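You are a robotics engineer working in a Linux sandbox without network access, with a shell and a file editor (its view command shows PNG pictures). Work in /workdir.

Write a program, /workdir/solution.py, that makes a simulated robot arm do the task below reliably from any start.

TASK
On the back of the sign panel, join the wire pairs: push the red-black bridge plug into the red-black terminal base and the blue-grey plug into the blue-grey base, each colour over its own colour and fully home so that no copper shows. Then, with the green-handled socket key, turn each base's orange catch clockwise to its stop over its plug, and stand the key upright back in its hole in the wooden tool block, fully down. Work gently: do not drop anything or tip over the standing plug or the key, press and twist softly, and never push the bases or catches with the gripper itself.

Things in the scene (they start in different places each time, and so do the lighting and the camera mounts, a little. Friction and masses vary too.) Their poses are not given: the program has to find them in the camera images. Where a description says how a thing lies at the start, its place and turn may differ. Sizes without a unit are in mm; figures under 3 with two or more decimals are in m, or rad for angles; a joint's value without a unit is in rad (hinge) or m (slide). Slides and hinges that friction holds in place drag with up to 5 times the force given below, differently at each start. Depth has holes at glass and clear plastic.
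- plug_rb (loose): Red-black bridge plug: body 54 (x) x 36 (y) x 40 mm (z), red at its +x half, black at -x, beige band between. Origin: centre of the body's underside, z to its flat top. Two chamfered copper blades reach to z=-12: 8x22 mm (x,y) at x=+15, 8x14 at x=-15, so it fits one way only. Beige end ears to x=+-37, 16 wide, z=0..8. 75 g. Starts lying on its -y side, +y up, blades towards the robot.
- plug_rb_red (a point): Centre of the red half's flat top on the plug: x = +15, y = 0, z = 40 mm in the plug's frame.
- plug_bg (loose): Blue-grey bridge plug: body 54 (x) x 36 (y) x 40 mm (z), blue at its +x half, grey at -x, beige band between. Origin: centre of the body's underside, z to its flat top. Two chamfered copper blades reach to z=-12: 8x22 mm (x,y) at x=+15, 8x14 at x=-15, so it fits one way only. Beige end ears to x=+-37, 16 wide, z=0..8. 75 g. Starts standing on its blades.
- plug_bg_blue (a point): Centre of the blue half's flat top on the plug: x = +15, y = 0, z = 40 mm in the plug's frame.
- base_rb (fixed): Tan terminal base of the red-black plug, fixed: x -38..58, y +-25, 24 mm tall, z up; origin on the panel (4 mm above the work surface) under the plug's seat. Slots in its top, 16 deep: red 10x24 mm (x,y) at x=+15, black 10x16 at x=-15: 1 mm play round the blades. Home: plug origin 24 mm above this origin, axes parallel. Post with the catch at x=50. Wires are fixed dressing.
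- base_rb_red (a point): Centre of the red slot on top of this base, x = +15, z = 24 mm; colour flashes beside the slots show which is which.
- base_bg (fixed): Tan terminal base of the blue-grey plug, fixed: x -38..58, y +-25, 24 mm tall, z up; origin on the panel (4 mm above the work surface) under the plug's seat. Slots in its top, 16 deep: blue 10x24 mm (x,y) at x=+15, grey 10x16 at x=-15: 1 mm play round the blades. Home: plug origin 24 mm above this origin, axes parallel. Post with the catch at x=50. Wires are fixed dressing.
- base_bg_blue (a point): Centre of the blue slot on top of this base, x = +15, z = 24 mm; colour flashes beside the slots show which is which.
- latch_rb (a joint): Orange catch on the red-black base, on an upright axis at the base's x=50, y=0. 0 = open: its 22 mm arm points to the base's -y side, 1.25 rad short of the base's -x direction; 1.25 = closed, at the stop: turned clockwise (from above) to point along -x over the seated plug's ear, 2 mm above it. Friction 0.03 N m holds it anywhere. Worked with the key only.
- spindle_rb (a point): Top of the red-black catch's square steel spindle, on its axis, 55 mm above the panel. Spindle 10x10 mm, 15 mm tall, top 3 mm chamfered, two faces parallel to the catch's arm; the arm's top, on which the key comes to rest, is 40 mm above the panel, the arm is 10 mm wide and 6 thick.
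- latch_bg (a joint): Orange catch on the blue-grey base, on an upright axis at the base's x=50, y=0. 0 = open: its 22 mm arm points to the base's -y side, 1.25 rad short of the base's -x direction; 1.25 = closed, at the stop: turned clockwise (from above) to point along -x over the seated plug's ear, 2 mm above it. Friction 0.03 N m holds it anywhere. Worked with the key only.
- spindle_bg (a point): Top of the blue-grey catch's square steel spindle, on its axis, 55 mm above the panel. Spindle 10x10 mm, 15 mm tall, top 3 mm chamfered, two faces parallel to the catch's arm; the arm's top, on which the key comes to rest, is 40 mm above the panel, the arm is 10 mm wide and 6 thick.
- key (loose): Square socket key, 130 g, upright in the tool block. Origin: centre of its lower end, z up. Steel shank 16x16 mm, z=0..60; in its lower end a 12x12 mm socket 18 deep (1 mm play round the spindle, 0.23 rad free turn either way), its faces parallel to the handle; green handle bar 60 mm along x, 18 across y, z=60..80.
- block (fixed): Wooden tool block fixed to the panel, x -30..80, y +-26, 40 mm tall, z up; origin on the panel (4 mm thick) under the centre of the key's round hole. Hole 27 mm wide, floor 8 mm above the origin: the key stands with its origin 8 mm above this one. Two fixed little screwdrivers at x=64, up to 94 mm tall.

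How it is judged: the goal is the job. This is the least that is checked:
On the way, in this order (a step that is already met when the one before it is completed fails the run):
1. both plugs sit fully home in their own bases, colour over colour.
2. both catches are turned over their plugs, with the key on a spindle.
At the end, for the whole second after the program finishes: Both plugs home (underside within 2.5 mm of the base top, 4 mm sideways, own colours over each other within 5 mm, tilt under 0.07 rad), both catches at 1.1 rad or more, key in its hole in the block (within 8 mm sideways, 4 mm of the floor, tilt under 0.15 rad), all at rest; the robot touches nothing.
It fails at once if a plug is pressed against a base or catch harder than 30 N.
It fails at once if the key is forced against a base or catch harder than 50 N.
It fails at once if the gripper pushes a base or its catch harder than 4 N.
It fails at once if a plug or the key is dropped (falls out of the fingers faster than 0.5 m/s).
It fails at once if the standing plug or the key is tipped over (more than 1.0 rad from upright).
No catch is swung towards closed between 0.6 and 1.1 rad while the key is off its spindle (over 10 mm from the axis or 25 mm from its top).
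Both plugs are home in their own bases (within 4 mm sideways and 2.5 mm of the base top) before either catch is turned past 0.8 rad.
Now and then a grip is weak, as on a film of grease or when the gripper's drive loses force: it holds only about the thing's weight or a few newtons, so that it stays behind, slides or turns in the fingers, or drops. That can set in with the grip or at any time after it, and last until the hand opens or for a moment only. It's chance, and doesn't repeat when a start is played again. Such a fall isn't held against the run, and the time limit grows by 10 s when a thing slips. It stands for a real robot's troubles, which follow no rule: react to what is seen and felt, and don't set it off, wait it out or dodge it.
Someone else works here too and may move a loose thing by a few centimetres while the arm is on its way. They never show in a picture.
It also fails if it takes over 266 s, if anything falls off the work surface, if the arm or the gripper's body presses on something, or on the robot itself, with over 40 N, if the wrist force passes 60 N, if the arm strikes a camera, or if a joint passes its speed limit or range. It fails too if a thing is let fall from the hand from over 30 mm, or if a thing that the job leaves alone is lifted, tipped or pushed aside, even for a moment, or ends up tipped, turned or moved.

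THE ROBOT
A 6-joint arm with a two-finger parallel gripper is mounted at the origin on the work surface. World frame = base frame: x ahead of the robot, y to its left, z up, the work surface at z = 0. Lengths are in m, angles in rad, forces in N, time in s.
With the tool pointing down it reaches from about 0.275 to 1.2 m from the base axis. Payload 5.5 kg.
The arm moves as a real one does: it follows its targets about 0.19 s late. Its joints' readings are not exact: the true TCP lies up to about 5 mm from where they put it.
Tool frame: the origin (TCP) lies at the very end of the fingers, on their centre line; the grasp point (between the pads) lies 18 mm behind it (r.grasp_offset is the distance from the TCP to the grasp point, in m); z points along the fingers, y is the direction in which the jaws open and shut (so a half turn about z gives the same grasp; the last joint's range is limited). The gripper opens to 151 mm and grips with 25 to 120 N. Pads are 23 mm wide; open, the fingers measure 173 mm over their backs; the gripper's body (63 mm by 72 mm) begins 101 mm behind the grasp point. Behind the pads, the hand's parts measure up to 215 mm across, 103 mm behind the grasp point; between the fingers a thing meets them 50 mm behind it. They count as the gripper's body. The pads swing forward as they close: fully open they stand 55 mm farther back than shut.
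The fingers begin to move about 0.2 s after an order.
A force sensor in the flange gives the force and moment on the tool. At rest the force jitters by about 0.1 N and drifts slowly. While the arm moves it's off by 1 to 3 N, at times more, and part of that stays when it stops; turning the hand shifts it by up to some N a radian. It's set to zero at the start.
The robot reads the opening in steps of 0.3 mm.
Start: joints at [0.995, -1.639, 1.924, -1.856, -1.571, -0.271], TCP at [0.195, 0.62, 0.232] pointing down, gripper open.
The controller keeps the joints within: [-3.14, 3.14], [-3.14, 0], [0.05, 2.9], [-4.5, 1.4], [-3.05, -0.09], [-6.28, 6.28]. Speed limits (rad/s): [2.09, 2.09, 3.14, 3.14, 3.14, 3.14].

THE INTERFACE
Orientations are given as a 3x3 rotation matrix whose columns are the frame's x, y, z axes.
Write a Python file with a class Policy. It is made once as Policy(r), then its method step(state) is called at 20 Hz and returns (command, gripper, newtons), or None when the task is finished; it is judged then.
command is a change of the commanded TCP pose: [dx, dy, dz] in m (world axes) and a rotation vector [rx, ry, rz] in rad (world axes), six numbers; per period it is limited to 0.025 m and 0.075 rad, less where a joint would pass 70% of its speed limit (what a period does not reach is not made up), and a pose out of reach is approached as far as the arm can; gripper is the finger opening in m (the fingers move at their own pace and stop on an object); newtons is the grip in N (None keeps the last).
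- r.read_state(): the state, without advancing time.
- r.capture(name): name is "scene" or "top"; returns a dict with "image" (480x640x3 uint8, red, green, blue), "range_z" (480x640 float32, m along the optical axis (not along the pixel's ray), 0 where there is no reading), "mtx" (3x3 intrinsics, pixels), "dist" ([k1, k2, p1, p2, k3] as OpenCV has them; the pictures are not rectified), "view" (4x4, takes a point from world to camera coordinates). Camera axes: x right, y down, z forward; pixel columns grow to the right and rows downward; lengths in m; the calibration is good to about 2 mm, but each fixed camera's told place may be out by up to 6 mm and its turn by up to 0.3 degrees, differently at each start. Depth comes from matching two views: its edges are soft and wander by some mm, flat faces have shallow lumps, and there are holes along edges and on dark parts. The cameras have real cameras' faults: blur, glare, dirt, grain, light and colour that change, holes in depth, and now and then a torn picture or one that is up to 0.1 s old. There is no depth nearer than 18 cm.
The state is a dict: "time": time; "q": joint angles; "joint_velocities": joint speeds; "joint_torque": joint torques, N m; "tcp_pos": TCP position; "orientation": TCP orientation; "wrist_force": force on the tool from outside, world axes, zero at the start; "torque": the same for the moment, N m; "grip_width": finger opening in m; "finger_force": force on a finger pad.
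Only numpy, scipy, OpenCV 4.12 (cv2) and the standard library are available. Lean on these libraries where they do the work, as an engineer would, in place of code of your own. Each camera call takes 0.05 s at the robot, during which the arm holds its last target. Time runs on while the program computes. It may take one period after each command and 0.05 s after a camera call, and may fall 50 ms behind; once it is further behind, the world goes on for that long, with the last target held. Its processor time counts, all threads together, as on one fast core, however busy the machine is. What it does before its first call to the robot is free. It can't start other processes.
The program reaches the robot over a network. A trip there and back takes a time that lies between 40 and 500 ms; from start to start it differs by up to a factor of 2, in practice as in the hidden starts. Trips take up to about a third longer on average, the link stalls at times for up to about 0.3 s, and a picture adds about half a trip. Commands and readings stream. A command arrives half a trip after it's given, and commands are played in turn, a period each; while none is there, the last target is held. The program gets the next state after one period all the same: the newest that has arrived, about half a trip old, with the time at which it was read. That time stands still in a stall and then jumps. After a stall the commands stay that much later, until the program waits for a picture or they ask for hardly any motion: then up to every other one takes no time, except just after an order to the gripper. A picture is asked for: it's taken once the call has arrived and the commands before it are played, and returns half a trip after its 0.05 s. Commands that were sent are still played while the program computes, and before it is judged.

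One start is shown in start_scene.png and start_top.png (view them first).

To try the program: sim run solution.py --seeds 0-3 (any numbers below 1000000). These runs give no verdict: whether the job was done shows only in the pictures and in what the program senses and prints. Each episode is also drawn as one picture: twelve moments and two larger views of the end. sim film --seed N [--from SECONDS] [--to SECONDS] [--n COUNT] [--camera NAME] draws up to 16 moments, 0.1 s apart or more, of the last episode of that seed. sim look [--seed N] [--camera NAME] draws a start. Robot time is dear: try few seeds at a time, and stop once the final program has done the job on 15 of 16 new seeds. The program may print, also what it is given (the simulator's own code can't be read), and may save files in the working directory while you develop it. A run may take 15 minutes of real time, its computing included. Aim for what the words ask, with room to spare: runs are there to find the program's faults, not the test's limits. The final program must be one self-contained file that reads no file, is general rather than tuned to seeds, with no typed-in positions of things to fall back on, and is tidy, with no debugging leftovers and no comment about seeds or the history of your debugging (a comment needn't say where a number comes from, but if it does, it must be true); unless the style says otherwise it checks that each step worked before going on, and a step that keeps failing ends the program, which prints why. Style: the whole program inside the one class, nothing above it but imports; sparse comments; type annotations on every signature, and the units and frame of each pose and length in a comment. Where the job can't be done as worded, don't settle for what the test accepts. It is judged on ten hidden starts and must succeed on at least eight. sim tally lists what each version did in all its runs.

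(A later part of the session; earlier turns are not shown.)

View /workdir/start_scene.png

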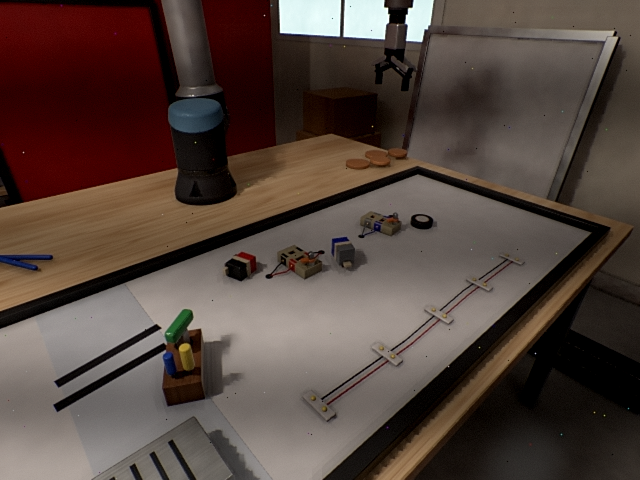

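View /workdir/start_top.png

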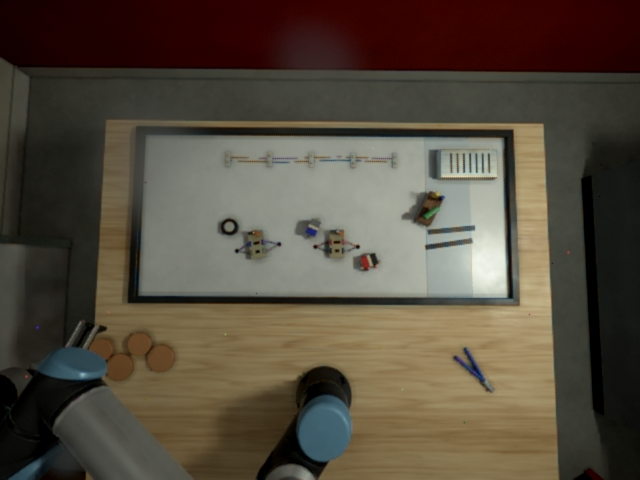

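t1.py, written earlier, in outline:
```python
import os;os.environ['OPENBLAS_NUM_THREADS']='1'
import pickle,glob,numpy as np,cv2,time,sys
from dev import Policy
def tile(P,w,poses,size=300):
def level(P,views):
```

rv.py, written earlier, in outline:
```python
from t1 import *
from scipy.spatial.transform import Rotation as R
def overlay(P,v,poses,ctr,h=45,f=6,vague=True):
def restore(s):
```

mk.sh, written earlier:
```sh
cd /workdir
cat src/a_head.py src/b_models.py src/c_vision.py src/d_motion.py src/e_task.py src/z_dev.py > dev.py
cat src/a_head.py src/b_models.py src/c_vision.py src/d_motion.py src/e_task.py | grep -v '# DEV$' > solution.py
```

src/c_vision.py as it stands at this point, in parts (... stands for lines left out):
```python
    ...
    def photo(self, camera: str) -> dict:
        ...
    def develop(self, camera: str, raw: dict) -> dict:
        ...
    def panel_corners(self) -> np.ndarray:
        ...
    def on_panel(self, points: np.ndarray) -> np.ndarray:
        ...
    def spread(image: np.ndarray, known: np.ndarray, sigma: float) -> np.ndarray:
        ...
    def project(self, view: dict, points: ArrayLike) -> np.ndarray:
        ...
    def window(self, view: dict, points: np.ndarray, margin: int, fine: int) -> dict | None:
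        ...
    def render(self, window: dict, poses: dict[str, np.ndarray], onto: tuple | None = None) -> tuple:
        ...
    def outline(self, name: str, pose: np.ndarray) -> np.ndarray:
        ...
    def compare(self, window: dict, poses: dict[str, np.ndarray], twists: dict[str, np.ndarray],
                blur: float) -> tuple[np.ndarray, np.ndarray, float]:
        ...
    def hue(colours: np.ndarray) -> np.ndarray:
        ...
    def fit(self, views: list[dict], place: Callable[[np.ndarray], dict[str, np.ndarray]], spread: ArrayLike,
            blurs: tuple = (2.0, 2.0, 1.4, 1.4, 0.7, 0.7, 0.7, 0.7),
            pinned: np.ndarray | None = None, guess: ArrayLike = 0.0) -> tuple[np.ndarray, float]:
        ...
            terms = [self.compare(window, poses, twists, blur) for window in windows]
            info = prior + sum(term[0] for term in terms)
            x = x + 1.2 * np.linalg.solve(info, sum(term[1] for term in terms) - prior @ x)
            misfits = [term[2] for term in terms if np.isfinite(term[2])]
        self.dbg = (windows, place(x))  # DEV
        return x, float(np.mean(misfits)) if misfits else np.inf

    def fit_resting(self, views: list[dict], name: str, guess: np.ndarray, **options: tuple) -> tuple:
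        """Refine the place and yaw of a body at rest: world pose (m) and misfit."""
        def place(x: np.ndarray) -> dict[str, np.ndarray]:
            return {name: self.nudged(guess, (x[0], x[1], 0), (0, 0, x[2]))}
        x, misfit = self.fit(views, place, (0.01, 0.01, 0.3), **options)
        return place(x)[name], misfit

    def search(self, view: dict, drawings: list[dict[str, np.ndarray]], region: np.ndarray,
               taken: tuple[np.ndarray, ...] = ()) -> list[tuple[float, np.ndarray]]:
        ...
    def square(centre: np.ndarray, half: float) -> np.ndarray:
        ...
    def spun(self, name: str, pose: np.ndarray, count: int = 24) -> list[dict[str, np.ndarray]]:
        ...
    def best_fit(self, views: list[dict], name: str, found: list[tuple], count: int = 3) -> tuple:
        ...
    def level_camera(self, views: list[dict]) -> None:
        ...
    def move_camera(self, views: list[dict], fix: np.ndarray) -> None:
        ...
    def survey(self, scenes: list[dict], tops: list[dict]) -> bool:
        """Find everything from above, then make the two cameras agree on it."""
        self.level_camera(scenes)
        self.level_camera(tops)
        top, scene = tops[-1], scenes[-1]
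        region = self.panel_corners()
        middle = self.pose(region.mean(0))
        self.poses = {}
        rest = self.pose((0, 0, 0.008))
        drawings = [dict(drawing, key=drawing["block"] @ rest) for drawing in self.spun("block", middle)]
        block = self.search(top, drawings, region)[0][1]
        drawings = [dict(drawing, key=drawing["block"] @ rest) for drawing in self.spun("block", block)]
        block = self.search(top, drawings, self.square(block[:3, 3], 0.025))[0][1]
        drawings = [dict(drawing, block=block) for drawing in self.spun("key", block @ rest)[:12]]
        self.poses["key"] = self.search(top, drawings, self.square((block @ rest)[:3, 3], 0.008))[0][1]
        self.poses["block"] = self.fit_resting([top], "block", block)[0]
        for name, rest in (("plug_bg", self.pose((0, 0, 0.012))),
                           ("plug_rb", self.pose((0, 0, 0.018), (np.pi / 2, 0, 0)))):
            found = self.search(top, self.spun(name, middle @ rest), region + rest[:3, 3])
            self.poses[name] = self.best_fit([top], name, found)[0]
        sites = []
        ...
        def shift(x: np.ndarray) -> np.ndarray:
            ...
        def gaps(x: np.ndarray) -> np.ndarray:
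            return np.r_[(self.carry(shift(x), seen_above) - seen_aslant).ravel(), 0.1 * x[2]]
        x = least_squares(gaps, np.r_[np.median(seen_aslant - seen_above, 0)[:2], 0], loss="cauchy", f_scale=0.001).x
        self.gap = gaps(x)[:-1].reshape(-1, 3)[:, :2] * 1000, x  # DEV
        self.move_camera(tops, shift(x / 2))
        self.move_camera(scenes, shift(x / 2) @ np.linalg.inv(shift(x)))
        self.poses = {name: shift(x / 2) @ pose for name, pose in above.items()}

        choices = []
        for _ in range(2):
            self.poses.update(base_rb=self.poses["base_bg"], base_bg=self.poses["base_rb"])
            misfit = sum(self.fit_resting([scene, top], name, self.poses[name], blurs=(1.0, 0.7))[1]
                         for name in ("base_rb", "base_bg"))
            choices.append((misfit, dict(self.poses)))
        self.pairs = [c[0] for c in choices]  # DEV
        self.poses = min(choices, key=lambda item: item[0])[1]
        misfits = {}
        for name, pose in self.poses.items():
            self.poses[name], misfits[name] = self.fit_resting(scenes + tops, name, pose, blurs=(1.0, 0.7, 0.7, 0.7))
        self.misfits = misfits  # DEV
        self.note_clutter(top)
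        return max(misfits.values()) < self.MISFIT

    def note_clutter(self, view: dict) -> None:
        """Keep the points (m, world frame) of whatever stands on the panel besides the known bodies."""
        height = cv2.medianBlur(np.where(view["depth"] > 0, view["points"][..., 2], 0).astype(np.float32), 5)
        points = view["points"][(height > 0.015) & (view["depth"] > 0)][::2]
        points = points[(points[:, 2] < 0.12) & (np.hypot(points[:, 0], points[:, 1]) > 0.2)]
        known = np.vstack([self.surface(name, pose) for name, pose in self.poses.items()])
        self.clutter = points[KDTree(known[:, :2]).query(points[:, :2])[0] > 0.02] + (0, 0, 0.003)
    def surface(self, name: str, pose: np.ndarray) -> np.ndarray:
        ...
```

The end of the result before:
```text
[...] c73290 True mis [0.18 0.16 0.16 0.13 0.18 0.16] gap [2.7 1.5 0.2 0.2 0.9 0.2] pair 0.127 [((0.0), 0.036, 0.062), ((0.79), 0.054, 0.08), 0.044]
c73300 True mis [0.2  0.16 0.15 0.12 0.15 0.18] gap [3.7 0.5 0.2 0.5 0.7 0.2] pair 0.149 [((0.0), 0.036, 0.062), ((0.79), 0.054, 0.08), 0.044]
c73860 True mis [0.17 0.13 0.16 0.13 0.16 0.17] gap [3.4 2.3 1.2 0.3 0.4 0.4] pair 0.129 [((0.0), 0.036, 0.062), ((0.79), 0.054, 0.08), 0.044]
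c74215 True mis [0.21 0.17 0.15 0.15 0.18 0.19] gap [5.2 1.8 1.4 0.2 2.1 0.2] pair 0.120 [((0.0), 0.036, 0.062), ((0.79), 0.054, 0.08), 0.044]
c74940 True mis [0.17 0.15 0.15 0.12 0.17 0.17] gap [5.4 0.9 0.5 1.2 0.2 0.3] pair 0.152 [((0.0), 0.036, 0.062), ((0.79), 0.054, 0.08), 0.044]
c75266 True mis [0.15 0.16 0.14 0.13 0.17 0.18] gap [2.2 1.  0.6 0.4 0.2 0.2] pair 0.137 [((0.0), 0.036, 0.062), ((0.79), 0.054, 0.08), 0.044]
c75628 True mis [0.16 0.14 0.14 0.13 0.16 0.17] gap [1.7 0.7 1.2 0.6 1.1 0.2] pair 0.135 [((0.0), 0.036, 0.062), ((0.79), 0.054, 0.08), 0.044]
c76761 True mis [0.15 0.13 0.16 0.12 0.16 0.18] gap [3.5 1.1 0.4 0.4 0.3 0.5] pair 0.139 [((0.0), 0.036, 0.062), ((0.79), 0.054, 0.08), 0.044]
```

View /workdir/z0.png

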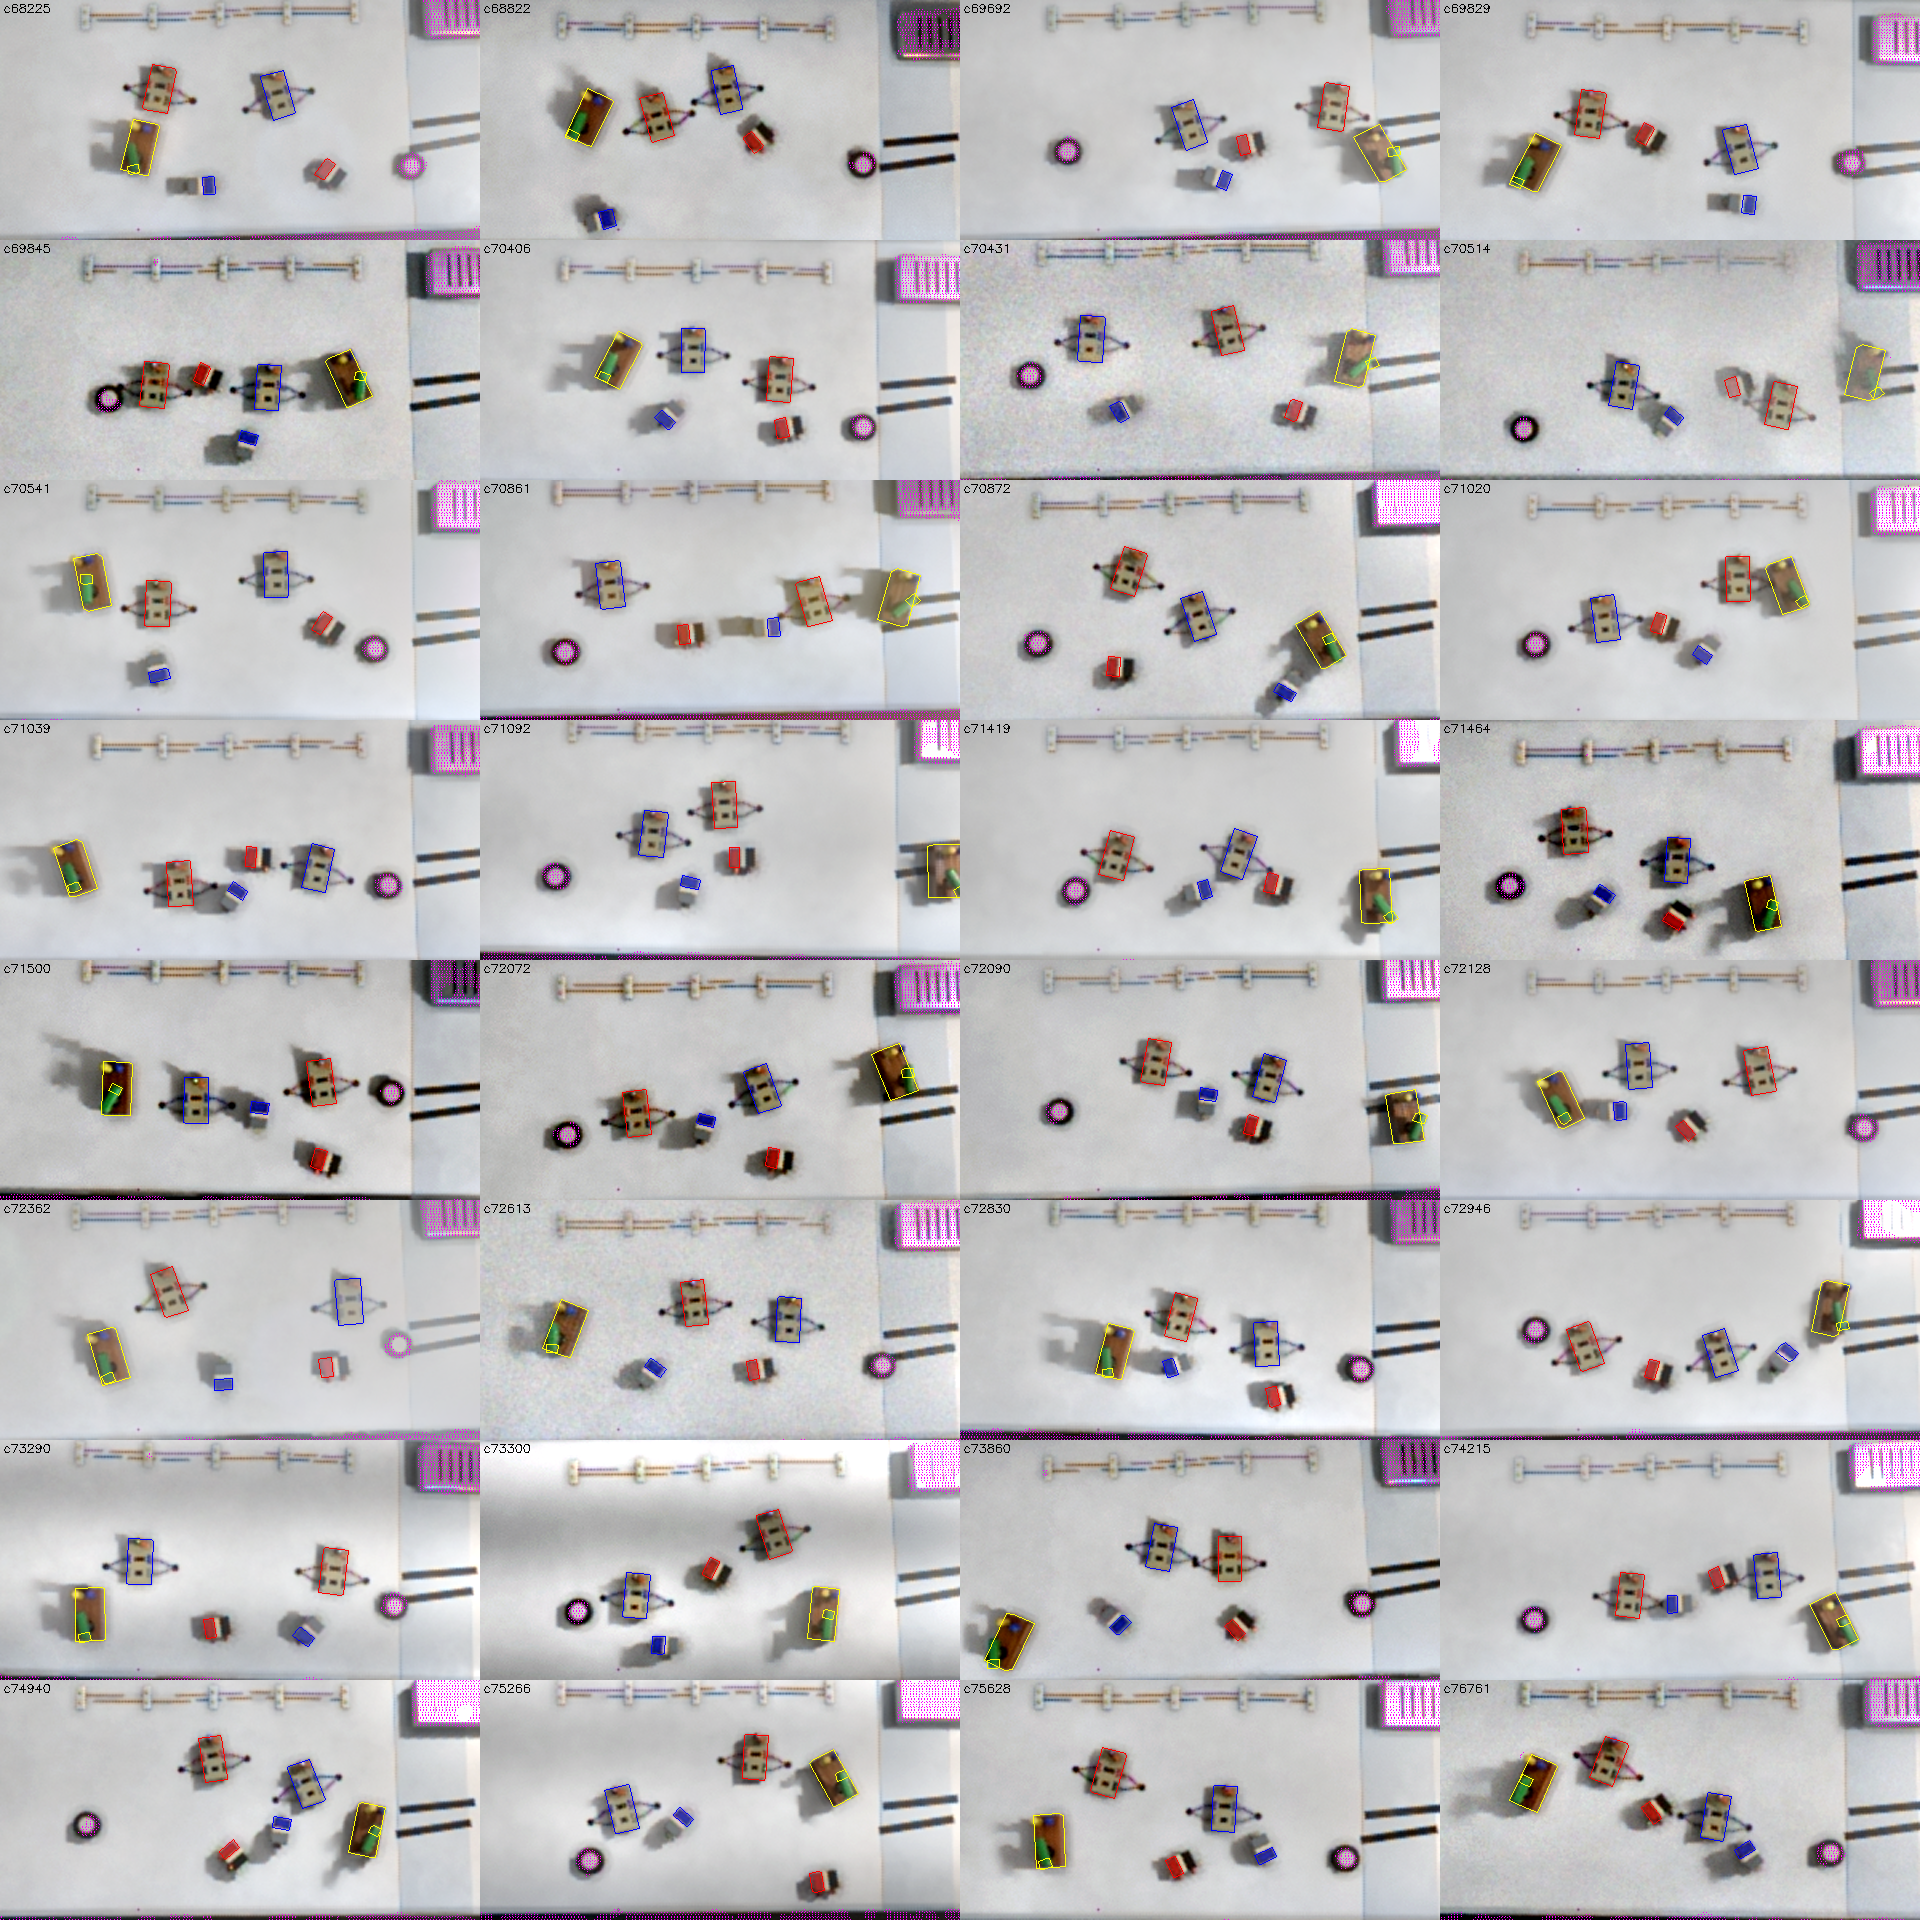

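```bash
cd /workdir; python3 - <<'E'
s=open('src/c_vision.py').read()
a=s.index('        misfits = {}');b=s.index('        self.misfits = misfits')
s=s[:a]+'''        misfits = {}
        for name in self.BODIES[2:-1]:
            self.poses[name], misfits[name] = self.fit_resting(scenes + tops, name, self.poses[name],
                                                               blurs=(1.4, 1.0, 0.7, 0.7, 0.7))
        keys = [self.fit_resting([scene, top], "key", drawing["key"], 0.001)
                for drawing in self.spun("key", self.poses["block"] @ rest_in_hole, 12)[:6]]
        self.poses["key"], misfits["key"] = min(keys, key=lambda item: item[1])
'''+s[b:]
s=s.replace("        rest = self.pose((0, 0, 0.008))","        rest_in_hole = self.pose((0, 0, 0.008))").replace('drawing["block"] @ rest)','drawing["block"] @ rest_in_hole)').replace("block @ rest)","block @ rest_in_hole)")
s=s.replace("guess: np.ndarray, **options: tuple) -> tuple:","guess: np.ndarray, play: float = 0.01,\n                    **options: tuple) -> tuple:").replace("(0.01, 0.01, 0.3), **options","(play, play, 0.3), **options").replace('''"""Refine the place and yaw of a body at rest: world pose (m) and misfit."""''','''"""Refine the place (good to `play`, m) and yaw of a body at rest: world pose (m) and misfit."""''')
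open('src/c_vision.py','w').write(s)
E
sh mk.sh; cat > t8.py <<'E'
from t1 import *
from rv import overlay,grid
import multiprocessing as mp
def one(f):
    caps=pickle.load(open(f,'rb'));P=Policy(None)
    sc=[P.develop(*c) for c in caps[0::2]];tp=[P.develop(*c) for c in caps[1::2]]
    P.survey(sc,tp);P.scene_eye=sc[0]['eye'][:3,3];P.state=dict(q=np.zeros(6));P.target=P.pose((.5,0,.1),(np.pi,0,0))
    K=P.poses['key'];im=np.hstack([overlay(P,sc[1],{'key':K},K[:3,3]+[0,0,.05],40,3),overlay(P,tp[1],{'key':K},K[:3,3]+[0,0,.05],20,6)])
    s='%s key %s %.2f'%(f[3:9],(K-P.poses['block'])[:2,3]*1000,P.misfits['key'])
    for n in ('key','plug_rb','plug_bg'):
        T=P.poses[n];s+=' | %s true %.2f false'%(n,P.fit_resting(sc[1:],n,T)[1])
        for w in ([P.nudged(T,(.04,0,0)),P.nudged(T,(0,.04,0)),P.nudged(T,turn=(0,0,3.14 if n!='key' else 1.5)),P.seats(n)[-1]]):
            q,m=P.fit_resting(sc[1:],n,w);s+=' %.2f'%m if np.abs(q-T)[:3,3].max()>.005 or abs(np.sin(yaw(q)-yaw(T)))>.2 or (n!='key' and q[:2,0]@T[:2,0]<0) else ' ----'
    P.poses['plug_bg']=P.seats('plug_bg')[0]
    if P.plan('plug_rb',P.seats('plug_rb')) is None:
        pts=P.obstacles('plug_rb');print(f,P.poses['plug_rb'][:3].round(2).tolist())
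        for g,w,p in P.grasps('plug_rb')[4:16:4]:
            h=P.poses['plug_rb']@g;print(h[:3,3]-.42*h[:3,2],[round(P.clearance(h,w+2*k,pts),4) for k in (.013,.006)],P.clearance(P.seats('plug_rb')[0]@g,w+.005,pts))
    return s,im
r=mp.Pool(4).map(one,sorted(glob.glob('d2/*.pkl')))
for s,_ in r: print(s)
cv2.imwrite('z0.png',grid([i for _,i in r],4))
E
python3 t8.py
```

View /workdir/z0.png

```text
d2/c71464.pkl [[-0.82, -0.0, 0.58, 0.44], [0.58, -0.0, 0.82, -0.01], [0.0, 1.0, 0.0, 0.02]]
[0.621 0.248 0.313] [np.float64(-0.0078), np.float64(-0.0063)] 0.003905105512985483
[0.646 0.285 0.26 ] [np.float64(-0.008), np.float64(-0.007)] 0.003905105512985483
[0.59  0.205 0.357] [np.float64(-0.0075), np.float64(-0.0042)] 0.002590411254453001
d2/c72613.pkl [[-0.15, -0.0, 0.99, 0.47], [0.99, -0.0, 0.15, -0.09], [0.0, 1.0, 0.0, 0.02]]
[ 0.783 -0.047  0.313] [np.float64(-0.0077), np.float64(-0.0079)] 0.003905105512985483
[ 0.827 -0.041  0.26 ] [np.float64(-0.0079), np.float64(-0.0075)] 0.003905105512985594
[ 0.731 -0.055  0.357] [np.float64(-0.0065), np.float64(-0.0053)] 0.002590411254453029
c68225 key [-0.737  0.838] 0.21 | key true 0.18 false 0.33 0.47 0.26 0.49 | plug_rb true 0.14 false 0.50 0.50 0.47 0.57 | plug_bg true 0.17 false 0.44 0.47 0.28 0.51
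c68822 key [-0.516  1.063] 0.15 | key true 0.15 false 0.42 0.43 0.26 0.47 | plug_rb true 0.10 false 0.47 0.49 0.49 0.47 | plug_bg true 0.17 false 0.46 0.47 0.28 0.52
c69692 key [-0.181 -0.708] 0.20 | key true 0.22 false 0.43 0.44 0.37 0.45 | plug_rb true 0.15 false 0.50 0.50 0.49 0.60 | plug_bg true 0.20 false 0.48 0.50 0.31 0.53
c69829 key [-0.191  0.829] 0.15 | key true 0.16 false 0.45 0.44 0.32 0.47 | plug_rb true 0.11 false 0.50 0.43 0.46 0.56 | plug_bg true 0.17 false 0.45 0.44 0.29 0.56
c69845 key [ 0.128 -0.301] 0.18 | key true 0.17 false 0.40 0.46 0.35 0.52 | plug_rb true 0.11 false 0.51 0.45 0.48 0.55 | plug_bg true 0.14 false 0.51 0.48 0.23 0.56
c70406 key [ 0.226 -0.063] 0.17 | key true 0.13 false 0.37 0.45 0.27 0.47 | plug_rb true 0.13 false 0.46 0.49 0.48 0.57 | plug_bg true 0.16 false 0.39 0.39 0.41 0.58
c70431 key [-0.751 -0.315] 0.20 | key true 0.16 false 0.49 0.50 0.29 0.45 | plug_rb true 0.13 false 0.50 0.44 0.43 0.49 | plug_bg true 0.15 false 0.43 0.35 0.36 0.54
c70514 key [-0.514 -0.001] 0.22 | key true 0.19 false 0.38 0.48 0.37 0.46 | plug_rb true 0.16 false 0.49 0.45 0.51 0.59 | plug_bg true 0.16 false 0.51 0.54 0.21 0.53
c70541 key [-0.446  0.453] 0.18 | key true 0.14 false 0.38 0.46 0.23 0.45 | plug_rb true 0.12 false 0.50 0.44 0.44 0.49 | plug_bg true 0.18 false 0.44 0.44 0.36 0.51
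c70861 key [-0.853 -0.244] 0.21 | key true 0.17 false 0.50 0.48 0.33 0.41 | plug_rb true 0.11 false 0.50 0.43 0.48 0.54 | plug_bg true 0.14 false 0.44 0.44 0.24 0.55
c70872 key [0.323 0.239] 0.16 | key true 0.17 false 0.43 0.46 0.32 0.44 | plug_rb true 0.08 false 0.52 0.44 0.48 0.56 | plug_bg true 0.17 false 0.36 0.37 0.39 0.50
c71020 key [-0.095 -0.133] 0.20 | key true 0.20 false 0.46 0.48 0.34 0.48 | plug_rb true 0.12 false 0.52 0.46 0.45 0.56 | plug_bg true 0.16 false 0.42 0.46 0.38 0.56
c71039 key [-0.335  0.2  ] 0.18 | key true 0.18 false 0.43 0.49 ---- 0.46 | plug_rb true 0.14 false 0.49 0.45 0.47 0.56 | plug_bg true 0.12 false 0.53 0.55 0.23 0.57
c71092 key [-0.279 -0.15 ] 0.21 | key true 0.17 false 0.46 0.46 0.34 0.44 | plug_rb true 0.10 false 0.48 0.43 0.47 0.56 | plug_bg true 0.12 false 0.52 0.48 0.24 0.52
c71419 key [ 0.014 -0.056] 0.16 | key true 0.17 false 0.40 0.45 0.33 0.49 | plug_rb true 0.11 false 0.54 0.44 0.47 0.60 | plug_bg true 0.13 false 0.51 0.50 0.25 0.61
c71464 key [-0.679 -0.481] 0.16 | key true 0.19 false 0.48 0.42 0.36 0.48 | plug_rb true 0.09 false 0.47 0.46 0.51 0.55 | plug_bg true 0.13 false 0.54 0.53 0.23 0.58
c71500 key [-0.021  0.444] 0.16 | key true 0.13 false 0.42 0.44 0.21 0.45 | plug_rb true 0.17 false 0.50 0.47 0.45 0.55 | plug_bg true 0.14 false 0.49 0.44 0.23 0.52
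c72072 key [ 0.64  -0.489] 0.20 | key true 0.17 false 0.40 0.49 0.35 0.49 | plug_rb true 0.10 false 0.51 0.43 0.46 0.52 | plug_bg true 0.12 false 0.50 0.48 0.23 0.50
c72090 key [-0.668 -0.312] 0.19 | key true 0.18 false 0.46 0.43 0.31 0.46 | plug_rb true 0.11 false 0.53 0.43 0.45 0.55 | plug_bg true 0.11 false 0.51 0.50 0.23 0.59
c72128 key [-0.721  0.313] 0.20 | key true 0.12 false 0.40 0.47 0.31 0.48 | plug_rb true 0.09 false 0.48 0.42 0.51 0.53 | plug_bg true 0.14 false 0.53 0.46 0.23 0.52
c72362 key [-0.957  0.548] 0.20 | key true 0.18 false 0.42 0.44 0.25 0.45 | plug_rb true 0.11 false 0.48 0.42 0.45 0.50 | plug_bg true 0.16 false 0.44 0.41 0.36 0.57
c72613 key [-0.559  0.87 ] 0.21 | key true 0.16 false 0.31 0.49 ---- 0.49 | plug_rb true 0.12 false 0.47 0.46 0.49 0.51 | plug_bg true 0.13 false 0.52 0.54 0.23 0.53
c72830 key [-0.587 -0.156] 0.19 | key true 0.17 false 0.32 0.46 0.28 0.46 | plug_rb true 0.15 false 0.50 0.48 0.51 0.56 | plug_bg true 0.19 false 0.42 0.43 0.36 0.58
c72946 key [-0.566 -3.589] 0.23 | key true 0.16 false 0.29 0.50 0.30 0.44 | plug_rb true 0.09 false 0.49 0.42 0.47 0.52 | plug_bg true 0.15 false 0.44 0.54 0.25 0.53
c73290 key [-0.625  0.137] 0.19 | key true 0.20 false 0.48 0.43 0.29 0.45 | plug_rb true 0.13 false 0.50 0.46 0.46 0.54 | plug_bg true 0.16 false 0.38 0.39 0.36 0.53
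c73300 key [ 0.096 -0.266] 0.21 | key true 0.17 false 0.43 0.43 0.32 0.44 | plug_rb true 0.11 false 0.50 0.43 0.44 0.50 | plug_bg true 0.14 false 0.48 0.41 0.34 0.55
c73860 key [0.432 0.546] 0.16 | key true 0.20 false 0.39 0.43 0.24 0.48 | plug_rb true 0.12 false 0.48 0.47 0.52 0.54 | plug_bg true 0.15 false 0.49 0.47 0.30 0.61
c74215 key [ 0.144 -0.102] 0.20 | key true 0.20 false 0.45 0.45 0.37 0.46 | plug_rb true 0.15 false 0.44 0.49 0.47 0.54 | plug_bg true 0.15 false 0.46 0.38 0.32 0.58
c74940 key [-0.436  0.041] 0.17 | key true 0.17 false 0.47 0.39 0.37 0.47 | plug_rb true 0.12 false 0.53 0.48 0.46 0.50 | plug_bg true 0.13 false 0.52 0.56 0.24 0.53
c75266 key [0.036 0.161] 0.15 | key true 0.13 false 0.46 0.43 0.31 0.44 | plug_rb true 0.12 false 0.45 0.44 0.47 0.55 | plug_bg true 0.12 false 0.56 0.61 0.24 0.48
c75628 key [-0.949  0.655] 0.15 | key true 0.15 false 0.42 0.43 0.32 0.46 | plug_rb true 0.12 false 0.47 0.42 0.51 0.56 | plug_bg true 0.13 false 0.42 0.44 0.32 0.55
c76761 key [-0.025  0.268] 0.15 | key true 0.13 false 0.36 0.45 0.22 0.44 | plug_rb true 0.09 false 0.44 0.43 0.51 0.55 | plug_bg true 0.17 false 0.54 0.49 0.28 0.57
```

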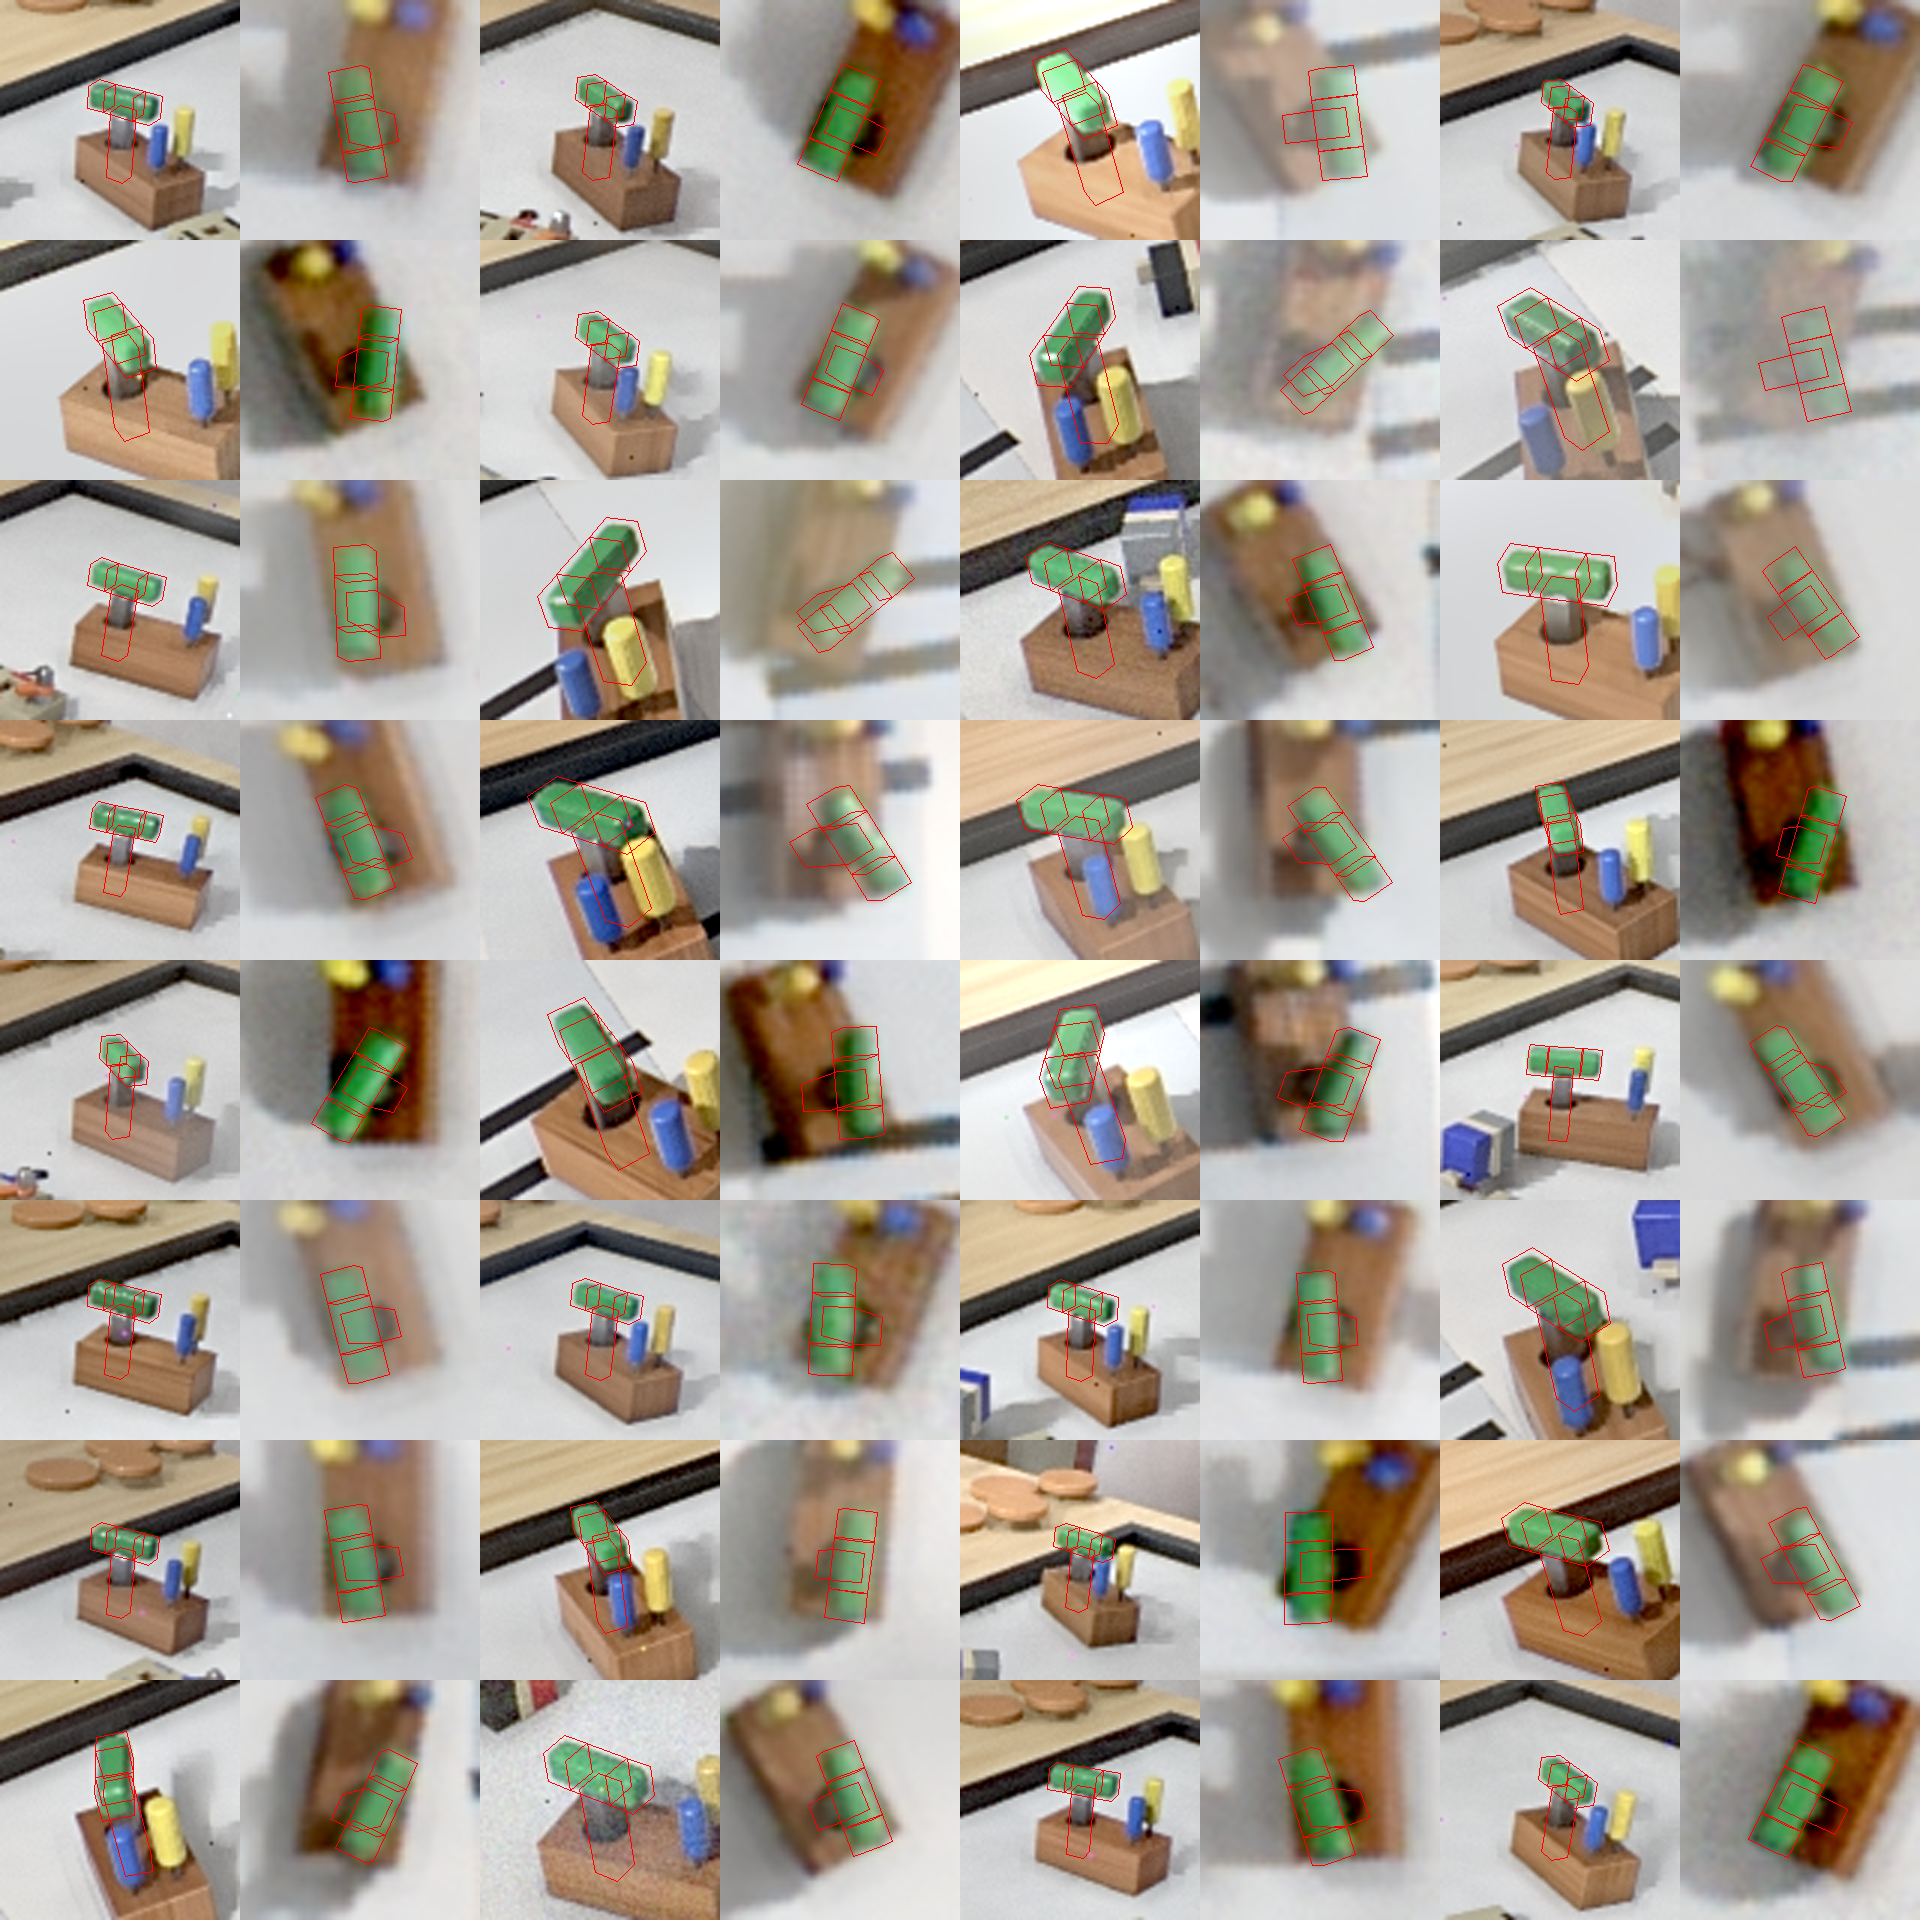

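```bash
cd /workdir; cat > t9.py <<'E'
from t1 import *
for f in ('d2/c71464.pkl','d2/c72613.pkl'):
    caps=pickle.load(open(f,'rb'));P=Policy(None)
    sc=[P.develop(*c) for c in caps[0::2]];tp=[P.develop(*c) for c in caps[1::2]]
    P.survey(sc,tp);P.scene_eye=sc[0]['eye'][:3,3];P.poses['plug_bg']=P.seats('plug_bg')[0]
    print({n:p[:2,3] for n,p in P.poses.items()})
    for g,w,p in P.grasps('plug_rb')[4:16:4]:
        h=P.poses['plug_rb']@g
        print({n:round(float(P.clearance(h,w+.012,P.surface(n,T))),3) for n,T in P.poses.items()},P.clearance(h,w+.012,P.clutter))
E
python3 t9.py
```

```text
{'key': array([ 0.445, -0.183]), 'block': array([ 0.446, -0.182]), 'plug_bg': array([0.558, 0.004]), 'plug_rb': array([ 0.437, -0.011]), 'base_rb': array([0.626, 0.228]), 'base_bg': array([0.558, 0.004])}
{'key': 0.008, 'block': 0.008, 'plug_bg': -0.006, 'plug_rb': 0.006, 'base_rb': 0.008, 'base_bg': 0.006} 0.007631535411373111
{'key': 0.007, 'block': 0.007, 'plug_bg': -0.007, 'plug_rb': 0.006, 'base_rb': 0.007, 'base_bg': 0.003} 0.007051984444747845
{'key': 0.008, 'block': 0.008, 'plug_bg': -0.004, 'plug_rb': 0.006, 'base_rb': 0.008, 'base_bg': 0.008} 0.008394692180944909
{'key': array([0.557, 0.341]), 'block': array([0.558, 0.34 ]), 'plug_bg': array([ 0.586, -0.154]), 'plug_rb': array([ 0.469, -0.093]), 'base_rb': array([0.625, 0.049]), 'base_bg': array([ 0.586, -0.154])}
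{'key': 0.008, 'block': 0.008, 'plug_bg': -0.008, 'plug_rb': 0.006, 'base_rb': 0.008, 'base_bg': 0.008} 0.007631535411373111
{'key': 0.007, 'block': 0.007, 'plug_bg': -0.007, 'plug_rb': 0.006, 'base_rb': 0.007, 'base_bg': 0.003} 0.007051984444747845
{'key': 0.008, 'block': 0.008, 'plug_bg': -0.005, 'plug_rb': 0.006, 'base_rb': 0.008, 'base_bg': 0.008} 0.008394692180944909
```

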